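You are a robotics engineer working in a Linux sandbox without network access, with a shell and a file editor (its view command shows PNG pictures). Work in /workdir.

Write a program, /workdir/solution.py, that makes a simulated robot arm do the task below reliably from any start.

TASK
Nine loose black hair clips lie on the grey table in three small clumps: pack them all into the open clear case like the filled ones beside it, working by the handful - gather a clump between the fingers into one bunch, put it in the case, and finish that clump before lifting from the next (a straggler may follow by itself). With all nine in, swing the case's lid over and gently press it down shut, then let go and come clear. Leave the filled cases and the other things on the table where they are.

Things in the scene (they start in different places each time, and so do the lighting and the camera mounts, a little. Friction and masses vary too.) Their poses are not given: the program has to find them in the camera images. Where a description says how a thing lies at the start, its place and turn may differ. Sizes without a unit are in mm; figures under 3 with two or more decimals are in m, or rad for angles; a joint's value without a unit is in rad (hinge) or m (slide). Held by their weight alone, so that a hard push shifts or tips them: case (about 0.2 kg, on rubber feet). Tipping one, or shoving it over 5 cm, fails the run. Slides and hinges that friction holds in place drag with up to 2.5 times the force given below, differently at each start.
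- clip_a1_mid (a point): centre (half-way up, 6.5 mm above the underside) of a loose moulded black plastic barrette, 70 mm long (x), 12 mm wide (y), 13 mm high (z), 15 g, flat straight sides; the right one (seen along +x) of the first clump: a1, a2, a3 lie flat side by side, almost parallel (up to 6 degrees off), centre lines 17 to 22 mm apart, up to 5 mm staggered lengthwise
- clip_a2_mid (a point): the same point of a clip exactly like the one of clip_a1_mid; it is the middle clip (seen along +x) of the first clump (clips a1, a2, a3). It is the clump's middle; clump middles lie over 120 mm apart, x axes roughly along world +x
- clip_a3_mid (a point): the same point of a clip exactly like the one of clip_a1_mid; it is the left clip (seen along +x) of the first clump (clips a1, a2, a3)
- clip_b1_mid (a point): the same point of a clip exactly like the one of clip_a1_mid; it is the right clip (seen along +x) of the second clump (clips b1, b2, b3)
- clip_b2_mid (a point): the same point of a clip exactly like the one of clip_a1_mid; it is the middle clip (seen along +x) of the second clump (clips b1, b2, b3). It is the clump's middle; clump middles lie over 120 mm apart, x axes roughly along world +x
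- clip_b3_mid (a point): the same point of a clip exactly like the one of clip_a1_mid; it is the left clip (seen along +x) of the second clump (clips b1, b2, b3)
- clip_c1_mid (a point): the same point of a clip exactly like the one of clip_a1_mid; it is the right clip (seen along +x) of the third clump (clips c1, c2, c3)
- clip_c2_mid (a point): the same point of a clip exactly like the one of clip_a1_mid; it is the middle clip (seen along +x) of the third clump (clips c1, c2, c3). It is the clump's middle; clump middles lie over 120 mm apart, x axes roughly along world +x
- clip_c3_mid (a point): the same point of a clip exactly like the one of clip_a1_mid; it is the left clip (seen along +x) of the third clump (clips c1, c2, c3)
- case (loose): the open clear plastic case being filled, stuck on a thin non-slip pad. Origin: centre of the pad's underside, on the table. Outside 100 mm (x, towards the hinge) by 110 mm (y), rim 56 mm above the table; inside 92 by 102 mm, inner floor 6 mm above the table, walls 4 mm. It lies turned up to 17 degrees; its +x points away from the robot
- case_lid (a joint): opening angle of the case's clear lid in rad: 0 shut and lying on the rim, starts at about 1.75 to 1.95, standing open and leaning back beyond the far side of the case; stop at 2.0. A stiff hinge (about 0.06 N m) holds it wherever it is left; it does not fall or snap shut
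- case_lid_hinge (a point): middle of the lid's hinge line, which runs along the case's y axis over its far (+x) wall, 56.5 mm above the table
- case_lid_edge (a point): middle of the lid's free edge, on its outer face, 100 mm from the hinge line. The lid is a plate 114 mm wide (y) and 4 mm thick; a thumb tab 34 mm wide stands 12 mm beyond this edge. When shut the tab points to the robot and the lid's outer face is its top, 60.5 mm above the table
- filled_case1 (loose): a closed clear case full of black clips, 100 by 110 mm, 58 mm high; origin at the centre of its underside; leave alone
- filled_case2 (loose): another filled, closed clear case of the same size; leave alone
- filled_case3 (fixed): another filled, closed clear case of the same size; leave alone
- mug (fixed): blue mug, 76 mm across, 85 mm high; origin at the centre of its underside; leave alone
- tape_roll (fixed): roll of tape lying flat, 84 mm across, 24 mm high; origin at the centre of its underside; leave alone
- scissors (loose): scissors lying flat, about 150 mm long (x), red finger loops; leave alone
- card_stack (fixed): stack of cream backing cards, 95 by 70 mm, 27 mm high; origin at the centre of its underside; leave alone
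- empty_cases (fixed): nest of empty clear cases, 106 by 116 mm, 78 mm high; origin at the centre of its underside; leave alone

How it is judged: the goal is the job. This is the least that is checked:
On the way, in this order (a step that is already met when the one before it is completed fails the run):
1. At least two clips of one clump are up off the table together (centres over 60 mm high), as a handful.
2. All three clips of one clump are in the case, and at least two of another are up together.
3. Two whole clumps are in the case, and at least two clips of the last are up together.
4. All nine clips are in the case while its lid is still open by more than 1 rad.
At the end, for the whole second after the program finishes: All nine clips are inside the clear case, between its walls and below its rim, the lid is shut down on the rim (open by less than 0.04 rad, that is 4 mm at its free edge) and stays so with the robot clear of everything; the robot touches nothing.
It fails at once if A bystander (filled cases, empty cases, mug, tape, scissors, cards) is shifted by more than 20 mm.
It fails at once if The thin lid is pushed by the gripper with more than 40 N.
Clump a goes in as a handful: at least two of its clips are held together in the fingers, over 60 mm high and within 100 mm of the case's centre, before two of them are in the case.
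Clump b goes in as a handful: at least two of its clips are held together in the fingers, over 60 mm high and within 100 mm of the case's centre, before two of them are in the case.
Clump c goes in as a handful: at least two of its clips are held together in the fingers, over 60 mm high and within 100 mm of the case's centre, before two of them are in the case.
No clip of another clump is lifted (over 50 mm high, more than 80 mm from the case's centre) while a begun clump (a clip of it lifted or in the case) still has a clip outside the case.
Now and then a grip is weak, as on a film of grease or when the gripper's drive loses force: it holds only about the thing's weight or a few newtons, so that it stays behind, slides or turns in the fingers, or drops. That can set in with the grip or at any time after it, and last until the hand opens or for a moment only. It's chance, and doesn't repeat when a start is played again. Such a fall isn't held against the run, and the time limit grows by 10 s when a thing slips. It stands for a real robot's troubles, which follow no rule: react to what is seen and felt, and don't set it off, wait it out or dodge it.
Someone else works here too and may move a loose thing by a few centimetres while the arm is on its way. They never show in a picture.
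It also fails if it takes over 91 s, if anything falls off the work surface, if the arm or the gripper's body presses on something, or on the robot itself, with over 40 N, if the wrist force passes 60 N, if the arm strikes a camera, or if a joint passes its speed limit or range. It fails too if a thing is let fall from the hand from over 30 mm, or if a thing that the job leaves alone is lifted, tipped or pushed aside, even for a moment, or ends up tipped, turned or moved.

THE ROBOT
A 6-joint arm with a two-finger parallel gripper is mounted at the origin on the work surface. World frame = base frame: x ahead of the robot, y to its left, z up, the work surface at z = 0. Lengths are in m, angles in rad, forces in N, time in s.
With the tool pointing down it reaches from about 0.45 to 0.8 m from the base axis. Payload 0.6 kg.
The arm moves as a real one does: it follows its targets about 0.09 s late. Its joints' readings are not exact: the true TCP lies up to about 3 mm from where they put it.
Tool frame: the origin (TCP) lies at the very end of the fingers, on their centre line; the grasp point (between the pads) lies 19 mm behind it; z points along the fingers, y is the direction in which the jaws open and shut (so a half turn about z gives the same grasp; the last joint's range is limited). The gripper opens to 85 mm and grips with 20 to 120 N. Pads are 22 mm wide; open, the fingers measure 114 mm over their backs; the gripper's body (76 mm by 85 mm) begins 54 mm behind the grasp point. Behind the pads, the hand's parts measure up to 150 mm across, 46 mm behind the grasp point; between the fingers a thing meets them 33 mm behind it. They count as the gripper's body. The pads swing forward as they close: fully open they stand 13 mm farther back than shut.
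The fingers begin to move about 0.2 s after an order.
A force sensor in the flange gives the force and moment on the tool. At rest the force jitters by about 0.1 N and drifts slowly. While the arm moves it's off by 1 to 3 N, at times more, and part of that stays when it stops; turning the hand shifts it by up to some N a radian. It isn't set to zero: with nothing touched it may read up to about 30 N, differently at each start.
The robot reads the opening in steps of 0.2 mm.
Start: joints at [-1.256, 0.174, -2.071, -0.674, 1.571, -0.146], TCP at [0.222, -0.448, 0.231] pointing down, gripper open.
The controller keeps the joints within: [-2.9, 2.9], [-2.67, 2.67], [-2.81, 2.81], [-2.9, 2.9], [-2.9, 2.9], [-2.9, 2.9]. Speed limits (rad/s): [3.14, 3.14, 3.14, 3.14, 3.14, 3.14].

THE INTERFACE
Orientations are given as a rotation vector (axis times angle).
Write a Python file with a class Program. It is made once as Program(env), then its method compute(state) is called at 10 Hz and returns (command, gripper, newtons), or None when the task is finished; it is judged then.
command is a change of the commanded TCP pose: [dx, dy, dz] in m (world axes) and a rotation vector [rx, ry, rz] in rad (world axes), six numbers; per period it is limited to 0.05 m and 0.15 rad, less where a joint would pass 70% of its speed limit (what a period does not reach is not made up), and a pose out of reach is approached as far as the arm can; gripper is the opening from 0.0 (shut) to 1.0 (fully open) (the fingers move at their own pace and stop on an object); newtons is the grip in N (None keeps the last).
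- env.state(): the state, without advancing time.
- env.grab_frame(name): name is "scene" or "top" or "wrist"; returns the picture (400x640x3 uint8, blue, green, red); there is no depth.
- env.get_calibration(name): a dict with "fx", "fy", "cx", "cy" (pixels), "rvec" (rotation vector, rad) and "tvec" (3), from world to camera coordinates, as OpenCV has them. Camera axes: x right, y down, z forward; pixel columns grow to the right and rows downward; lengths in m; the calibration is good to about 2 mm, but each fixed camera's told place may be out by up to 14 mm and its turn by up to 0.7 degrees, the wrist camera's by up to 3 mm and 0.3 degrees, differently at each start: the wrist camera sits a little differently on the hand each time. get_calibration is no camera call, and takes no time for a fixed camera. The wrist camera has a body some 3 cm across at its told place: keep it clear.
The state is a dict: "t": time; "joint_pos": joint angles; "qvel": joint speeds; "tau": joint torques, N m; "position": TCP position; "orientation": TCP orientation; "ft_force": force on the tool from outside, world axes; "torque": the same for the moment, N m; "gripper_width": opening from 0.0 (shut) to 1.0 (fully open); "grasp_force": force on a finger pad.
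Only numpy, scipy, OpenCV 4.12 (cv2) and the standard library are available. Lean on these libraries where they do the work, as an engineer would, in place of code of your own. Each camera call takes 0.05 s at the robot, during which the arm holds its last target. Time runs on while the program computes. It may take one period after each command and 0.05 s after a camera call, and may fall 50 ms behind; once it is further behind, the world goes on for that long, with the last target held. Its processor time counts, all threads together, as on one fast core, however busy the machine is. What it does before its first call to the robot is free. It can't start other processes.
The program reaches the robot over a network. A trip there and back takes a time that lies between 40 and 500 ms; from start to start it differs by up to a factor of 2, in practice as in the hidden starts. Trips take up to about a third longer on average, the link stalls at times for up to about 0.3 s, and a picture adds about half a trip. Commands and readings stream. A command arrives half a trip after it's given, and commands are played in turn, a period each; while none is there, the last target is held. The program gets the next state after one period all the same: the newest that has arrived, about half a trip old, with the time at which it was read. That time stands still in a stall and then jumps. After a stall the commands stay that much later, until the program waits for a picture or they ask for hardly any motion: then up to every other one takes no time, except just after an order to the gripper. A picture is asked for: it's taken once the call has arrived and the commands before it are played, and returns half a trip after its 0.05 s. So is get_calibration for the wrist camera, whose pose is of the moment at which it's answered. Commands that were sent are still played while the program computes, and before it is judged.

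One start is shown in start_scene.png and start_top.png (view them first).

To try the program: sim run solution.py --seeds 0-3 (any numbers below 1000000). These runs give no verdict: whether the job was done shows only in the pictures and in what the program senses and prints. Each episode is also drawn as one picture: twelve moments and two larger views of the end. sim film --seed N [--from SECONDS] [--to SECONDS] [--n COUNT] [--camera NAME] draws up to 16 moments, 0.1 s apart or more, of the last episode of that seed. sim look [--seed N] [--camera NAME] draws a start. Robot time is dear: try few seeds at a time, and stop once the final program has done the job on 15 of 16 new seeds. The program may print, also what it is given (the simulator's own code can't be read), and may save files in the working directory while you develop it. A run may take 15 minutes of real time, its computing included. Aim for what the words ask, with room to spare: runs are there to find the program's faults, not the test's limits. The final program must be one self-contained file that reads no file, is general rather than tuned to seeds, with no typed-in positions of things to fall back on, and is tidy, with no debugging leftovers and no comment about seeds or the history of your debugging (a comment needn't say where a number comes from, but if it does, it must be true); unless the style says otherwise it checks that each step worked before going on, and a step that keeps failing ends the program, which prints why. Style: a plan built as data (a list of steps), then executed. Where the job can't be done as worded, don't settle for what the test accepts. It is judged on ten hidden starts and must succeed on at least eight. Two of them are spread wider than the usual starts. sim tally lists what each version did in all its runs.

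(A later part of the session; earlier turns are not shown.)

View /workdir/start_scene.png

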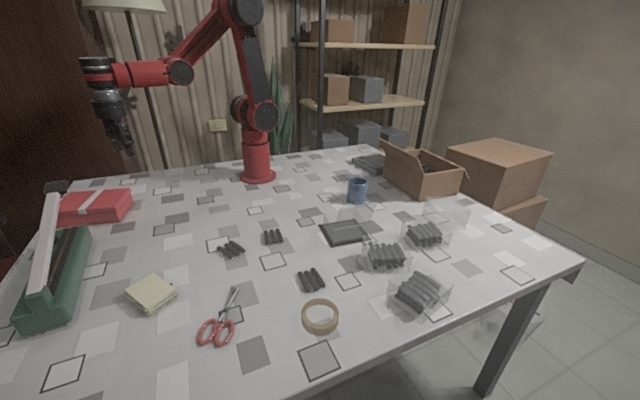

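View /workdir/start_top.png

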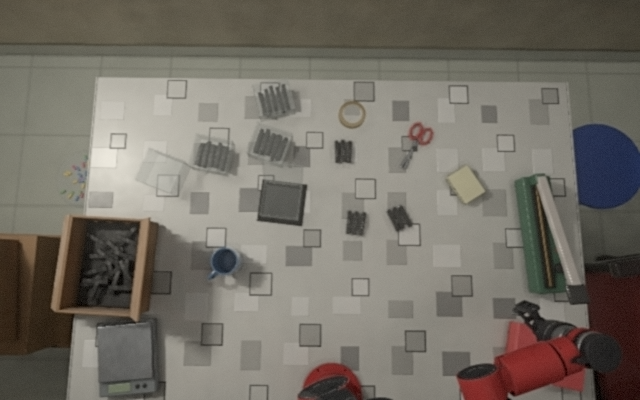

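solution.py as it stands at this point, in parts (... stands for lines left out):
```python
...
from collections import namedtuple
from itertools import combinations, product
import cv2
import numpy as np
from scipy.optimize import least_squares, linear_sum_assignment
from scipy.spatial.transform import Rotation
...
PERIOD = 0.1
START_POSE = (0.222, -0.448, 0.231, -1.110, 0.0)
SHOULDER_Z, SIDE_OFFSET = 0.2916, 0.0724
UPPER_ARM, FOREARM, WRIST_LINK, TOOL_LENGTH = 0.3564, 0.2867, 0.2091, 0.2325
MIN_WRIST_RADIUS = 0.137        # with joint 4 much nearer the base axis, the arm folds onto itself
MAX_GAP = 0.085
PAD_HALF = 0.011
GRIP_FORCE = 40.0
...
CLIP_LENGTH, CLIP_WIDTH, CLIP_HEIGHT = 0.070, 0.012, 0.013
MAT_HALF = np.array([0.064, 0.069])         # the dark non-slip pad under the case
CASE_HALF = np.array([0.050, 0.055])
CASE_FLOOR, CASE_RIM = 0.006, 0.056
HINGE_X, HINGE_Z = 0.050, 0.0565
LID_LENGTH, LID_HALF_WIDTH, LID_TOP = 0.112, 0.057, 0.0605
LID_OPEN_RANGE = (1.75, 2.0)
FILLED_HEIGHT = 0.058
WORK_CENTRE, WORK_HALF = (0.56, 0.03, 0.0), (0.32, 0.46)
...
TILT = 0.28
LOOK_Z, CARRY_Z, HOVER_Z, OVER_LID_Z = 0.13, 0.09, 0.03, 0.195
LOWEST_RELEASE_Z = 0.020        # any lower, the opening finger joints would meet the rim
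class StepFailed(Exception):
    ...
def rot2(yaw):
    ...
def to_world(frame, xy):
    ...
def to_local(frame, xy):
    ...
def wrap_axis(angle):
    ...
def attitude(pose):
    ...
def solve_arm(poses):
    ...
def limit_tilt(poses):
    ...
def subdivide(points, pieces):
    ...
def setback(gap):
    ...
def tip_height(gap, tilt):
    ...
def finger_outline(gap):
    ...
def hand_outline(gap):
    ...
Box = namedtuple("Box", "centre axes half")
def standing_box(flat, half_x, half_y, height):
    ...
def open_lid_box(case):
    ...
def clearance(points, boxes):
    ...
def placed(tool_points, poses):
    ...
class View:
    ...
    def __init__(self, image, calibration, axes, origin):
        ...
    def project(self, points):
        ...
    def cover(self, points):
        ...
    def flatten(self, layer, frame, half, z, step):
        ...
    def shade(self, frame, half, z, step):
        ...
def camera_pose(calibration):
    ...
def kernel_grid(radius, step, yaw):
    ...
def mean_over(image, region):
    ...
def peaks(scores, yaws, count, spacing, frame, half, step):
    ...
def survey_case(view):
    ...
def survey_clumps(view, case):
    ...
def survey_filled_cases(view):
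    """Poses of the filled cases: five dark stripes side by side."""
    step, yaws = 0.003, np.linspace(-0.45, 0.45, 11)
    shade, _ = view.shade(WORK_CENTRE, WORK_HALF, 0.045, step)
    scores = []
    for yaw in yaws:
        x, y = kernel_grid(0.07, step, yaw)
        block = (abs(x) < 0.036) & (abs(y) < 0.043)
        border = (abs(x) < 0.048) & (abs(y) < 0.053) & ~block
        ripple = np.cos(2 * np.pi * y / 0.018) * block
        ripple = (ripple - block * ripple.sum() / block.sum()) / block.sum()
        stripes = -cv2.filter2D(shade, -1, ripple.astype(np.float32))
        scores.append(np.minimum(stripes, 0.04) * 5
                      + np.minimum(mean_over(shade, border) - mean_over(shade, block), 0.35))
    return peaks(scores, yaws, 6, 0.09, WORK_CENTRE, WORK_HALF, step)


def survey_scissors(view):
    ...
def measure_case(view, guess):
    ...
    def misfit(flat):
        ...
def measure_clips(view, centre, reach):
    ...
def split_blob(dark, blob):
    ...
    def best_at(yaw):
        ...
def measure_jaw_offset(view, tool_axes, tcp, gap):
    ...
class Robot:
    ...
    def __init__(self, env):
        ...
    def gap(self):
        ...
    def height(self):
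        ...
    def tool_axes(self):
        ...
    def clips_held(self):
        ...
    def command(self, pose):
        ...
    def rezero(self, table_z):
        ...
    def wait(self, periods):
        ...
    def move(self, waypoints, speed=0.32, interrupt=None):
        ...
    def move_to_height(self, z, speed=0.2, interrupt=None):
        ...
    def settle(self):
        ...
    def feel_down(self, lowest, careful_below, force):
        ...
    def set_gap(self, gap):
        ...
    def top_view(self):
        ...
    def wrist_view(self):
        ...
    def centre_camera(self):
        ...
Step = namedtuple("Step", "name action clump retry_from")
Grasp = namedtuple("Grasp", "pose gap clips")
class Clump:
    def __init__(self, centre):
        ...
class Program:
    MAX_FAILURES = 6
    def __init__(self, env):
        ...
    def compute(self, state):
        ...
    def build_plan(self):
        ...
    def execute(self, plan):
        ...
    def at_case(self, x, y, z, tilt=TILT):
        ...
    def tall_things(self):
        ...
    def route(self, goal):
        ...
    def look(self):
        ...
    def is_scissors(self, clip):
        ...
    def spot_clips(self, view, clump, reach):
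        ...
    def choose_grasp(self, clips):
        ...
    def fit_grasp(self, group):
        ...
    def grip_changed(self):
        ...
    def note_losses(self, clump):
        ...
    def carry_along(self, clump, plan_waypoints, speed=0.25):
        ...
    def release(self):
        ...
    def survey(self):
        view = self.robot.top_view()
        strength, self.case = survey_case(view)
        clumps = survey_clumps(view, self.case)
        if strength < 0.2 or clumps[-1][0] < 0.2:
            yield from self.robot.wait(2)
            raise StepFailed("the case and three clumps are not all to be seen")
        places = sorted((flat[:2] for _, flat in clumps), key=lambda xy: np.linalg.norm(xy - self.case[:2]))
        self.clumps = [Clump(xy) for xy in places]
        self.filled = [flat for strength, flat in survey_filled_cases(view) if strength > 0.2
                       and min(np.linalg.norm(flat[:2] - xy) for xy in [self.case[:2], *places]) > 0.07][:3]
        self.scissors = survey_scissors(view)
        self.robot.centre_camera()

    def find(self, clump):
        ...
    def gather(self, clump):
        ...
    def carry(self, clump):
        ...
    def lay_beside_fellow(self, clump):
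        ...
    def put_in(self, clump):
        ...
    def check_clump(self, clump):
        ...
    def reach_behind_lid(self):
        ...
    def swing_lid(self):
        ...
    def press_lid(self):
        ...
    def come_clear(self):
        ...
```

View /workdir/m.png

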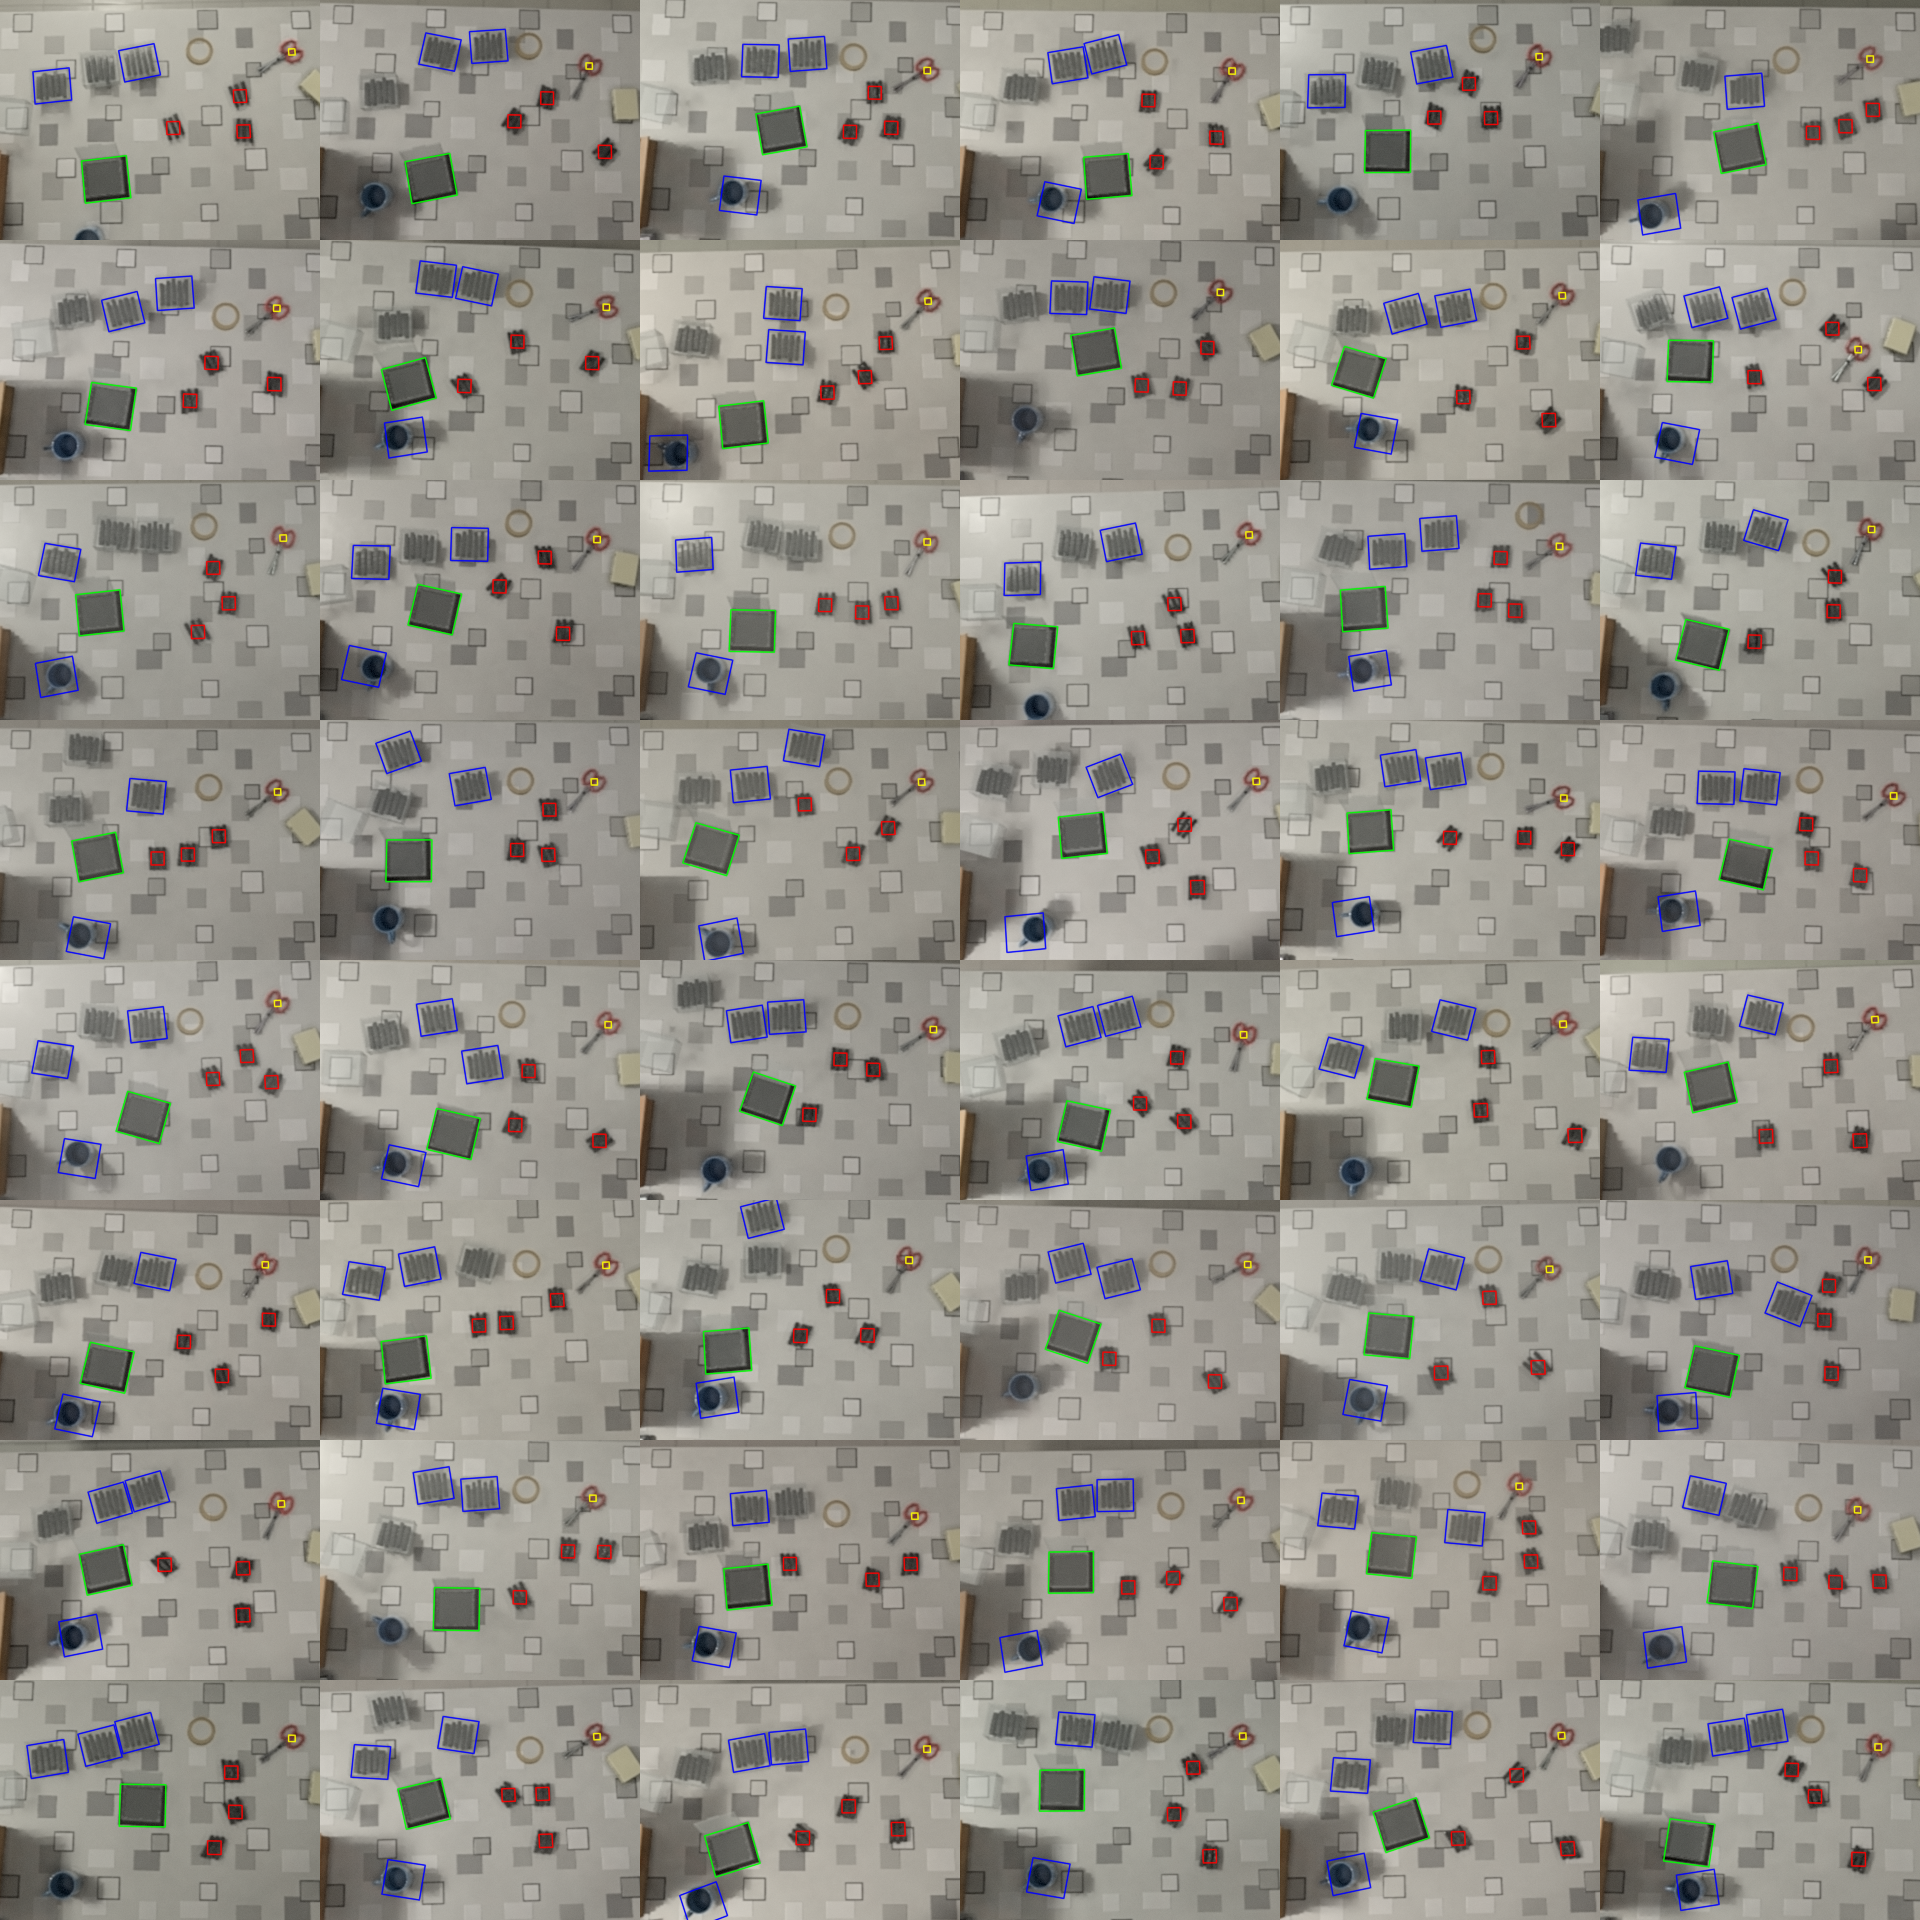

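```bash
cd /workdir; python3 - <<'E'
s=open('solution.py').read()
s=s.replace("peaks(scores, yaws, 6, 0.09,","peaks(scores, yaws, 10, 0.09,").replace("> 0.07][:3]","> 0.07][:4]")
open('solution.py','w').write(s)
E
cat > devtail.py <<'E'

import pickle,time as _t
np.set_printoptions(precision=4,suppress=True,linewidth=200)
_P=Program
class Program(_P):
    def __init__(s,env):
        s.views=[];s.log=[];s.label=''
        super().__init__(env)
        s.tag=str(abs(int(env.get_calibration('top')['tvec'][0]*1e5)));print('tag',s.tag)
        wv=s.robot.wrist_view
        def w():
            v=wv();s.views.append(dict(t=s.robot.state['t'],label=s.label,im=v.image,M=v.matrix,free=np.packbits(v.free),case=s.case,st=s.robot.state));return v
        s.robot.wrist_view=w
        fd=s.robot.feel_down
        def f(*a):
            r=yield from fd(*a);print('   feel',np.round(a,4),r and round(r,4),'table',round(s.robot.table_z,4));return r
        s.robot.feel_down=f
    def build_plan(s):
        def wrap(st):
            def a(*x):
                s.label=st.name;t=s.robot.state['t']
                try: yield from st.action(*x)
                finally:
                    if st.name[:3]!='see':print(f"[{t:.1f}-{s.robot.state['t']:.1f}] {st.name} gap={s.robot.gap*1000:.1f} case={s.case}"+(f" grasp={s.grasp.pose} {s.grasp.gap:.3f} n={len(s.grasp.clips)}" if s.grasp and st.name[:3] in('fin','gat') else ''))
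                    s.dump=True
            return st._replace(action=a)
        return [wrap(x) for x in super().build_plan()]
    def spot_clips(s,view,clump,reach):
        c=np.mean(clump.spots,0);r=super().spot_clips(view,clump,reach)
        s.views[-1].update(clips=s.clips_in_view,mine=r,centre=c,reach=reach,free2=np.packbits(view.free));return r
    dump=False
    def compute(s,st):
        r=super().compute(st);s.log.append((st,s.robot.pose.copy(),s.label,s.robot.table_z))
        if not hasattr(s,'fh'): s.fh=open(f'd/run_{s.tag}.pk','wb');s.nv=0
        nv=len(s.views);pickle.dump((s.log[-1],s.views[s.nv:nv]),s.fh);s.fh.flush();s.nv=nv
        return r
E
cat > dev.sh <<'E'
cat solution.py devtail.py $2 > dev.py; sim run dev.py --seeds $1
E
bash dev.sh 1
```

```text
seed 1: ran (26.1 s, 1.24 s of it while the program computed)
  peaks (forces smoothed over 0.04 s; joint_speed as a share of its limit): {'wrist_N': 14.04, 'joint_speed': 0.4}
  printed:
    tag 7961
    [0.0-0.5] survey the table gap=84.9 case=[0.396 0.246 0.1  ]
    [0.5-3.2] find the clips gap=70.0 case=[0.396 0.246 0.1  ] grasp=[ 0.5578  0.0188 -0.0034  0.3229  0.28  ] 0.066 n=3
       feel [-0.0106  0.0024  3.    ] -0.0065 table 0.0
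    [3.2-9.3] gather a handful gap=34.5 case=[0.396 0.246 0.1  ] grasp=[ 0.5552  0.0169 -0.0037  0.3229  0.28  ] 0.067 n=3
    [9.3-13.9] carry it over the case gap=34.5 case=[0.4043 0.2278 0.0893]
       feel [0.02 0.   3.  ] None table -0.0029
    [13.9-17.4] put it in gap=40.5 case=[0.4043 0.2278 0.0893]
    [17.4-19.7] find the clips gap=70.0 case=[0.4043 0.2278 0.0893]
    19.7 s, clump 2: find the clips: there is no room for the fingers
    [19.7-20.7] find the clips gap=70.0 case=[0.4043 0.2278 0.0893]
    20.7 s, clump 2: find the clips: there is no room for the fingers
    [20.7-21.4] find the clips gap=70.0 case=[0.4043 0.2278 0.0893]
    21.4 s, clump 2: find the clips: there is no room for the fingers
    [21.4-22.2] find the clips gap=70.0 case=[0.4043 0.2278 0.0893]
    22.2 s, clump 2: find the clips: there is no room for the fingers
    [22.2-22.9] find the clips gap=70.0 case=[0.4043 0.2278 0.0893]
    22.9 s, clump 2: find the clips: there is no room for the fingers
    [22.9-23.6] find the clips gap=70.0 case=[0.4043 0.2278 0.0893]
    23.6 s, clump 2: find the clips: there is no room for the fingers
    Giving up: 'clump 2: find the clips' keeps failing.
seed 1 drawn, picture: /workdir/pics/film_4_1.png
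1 run
```

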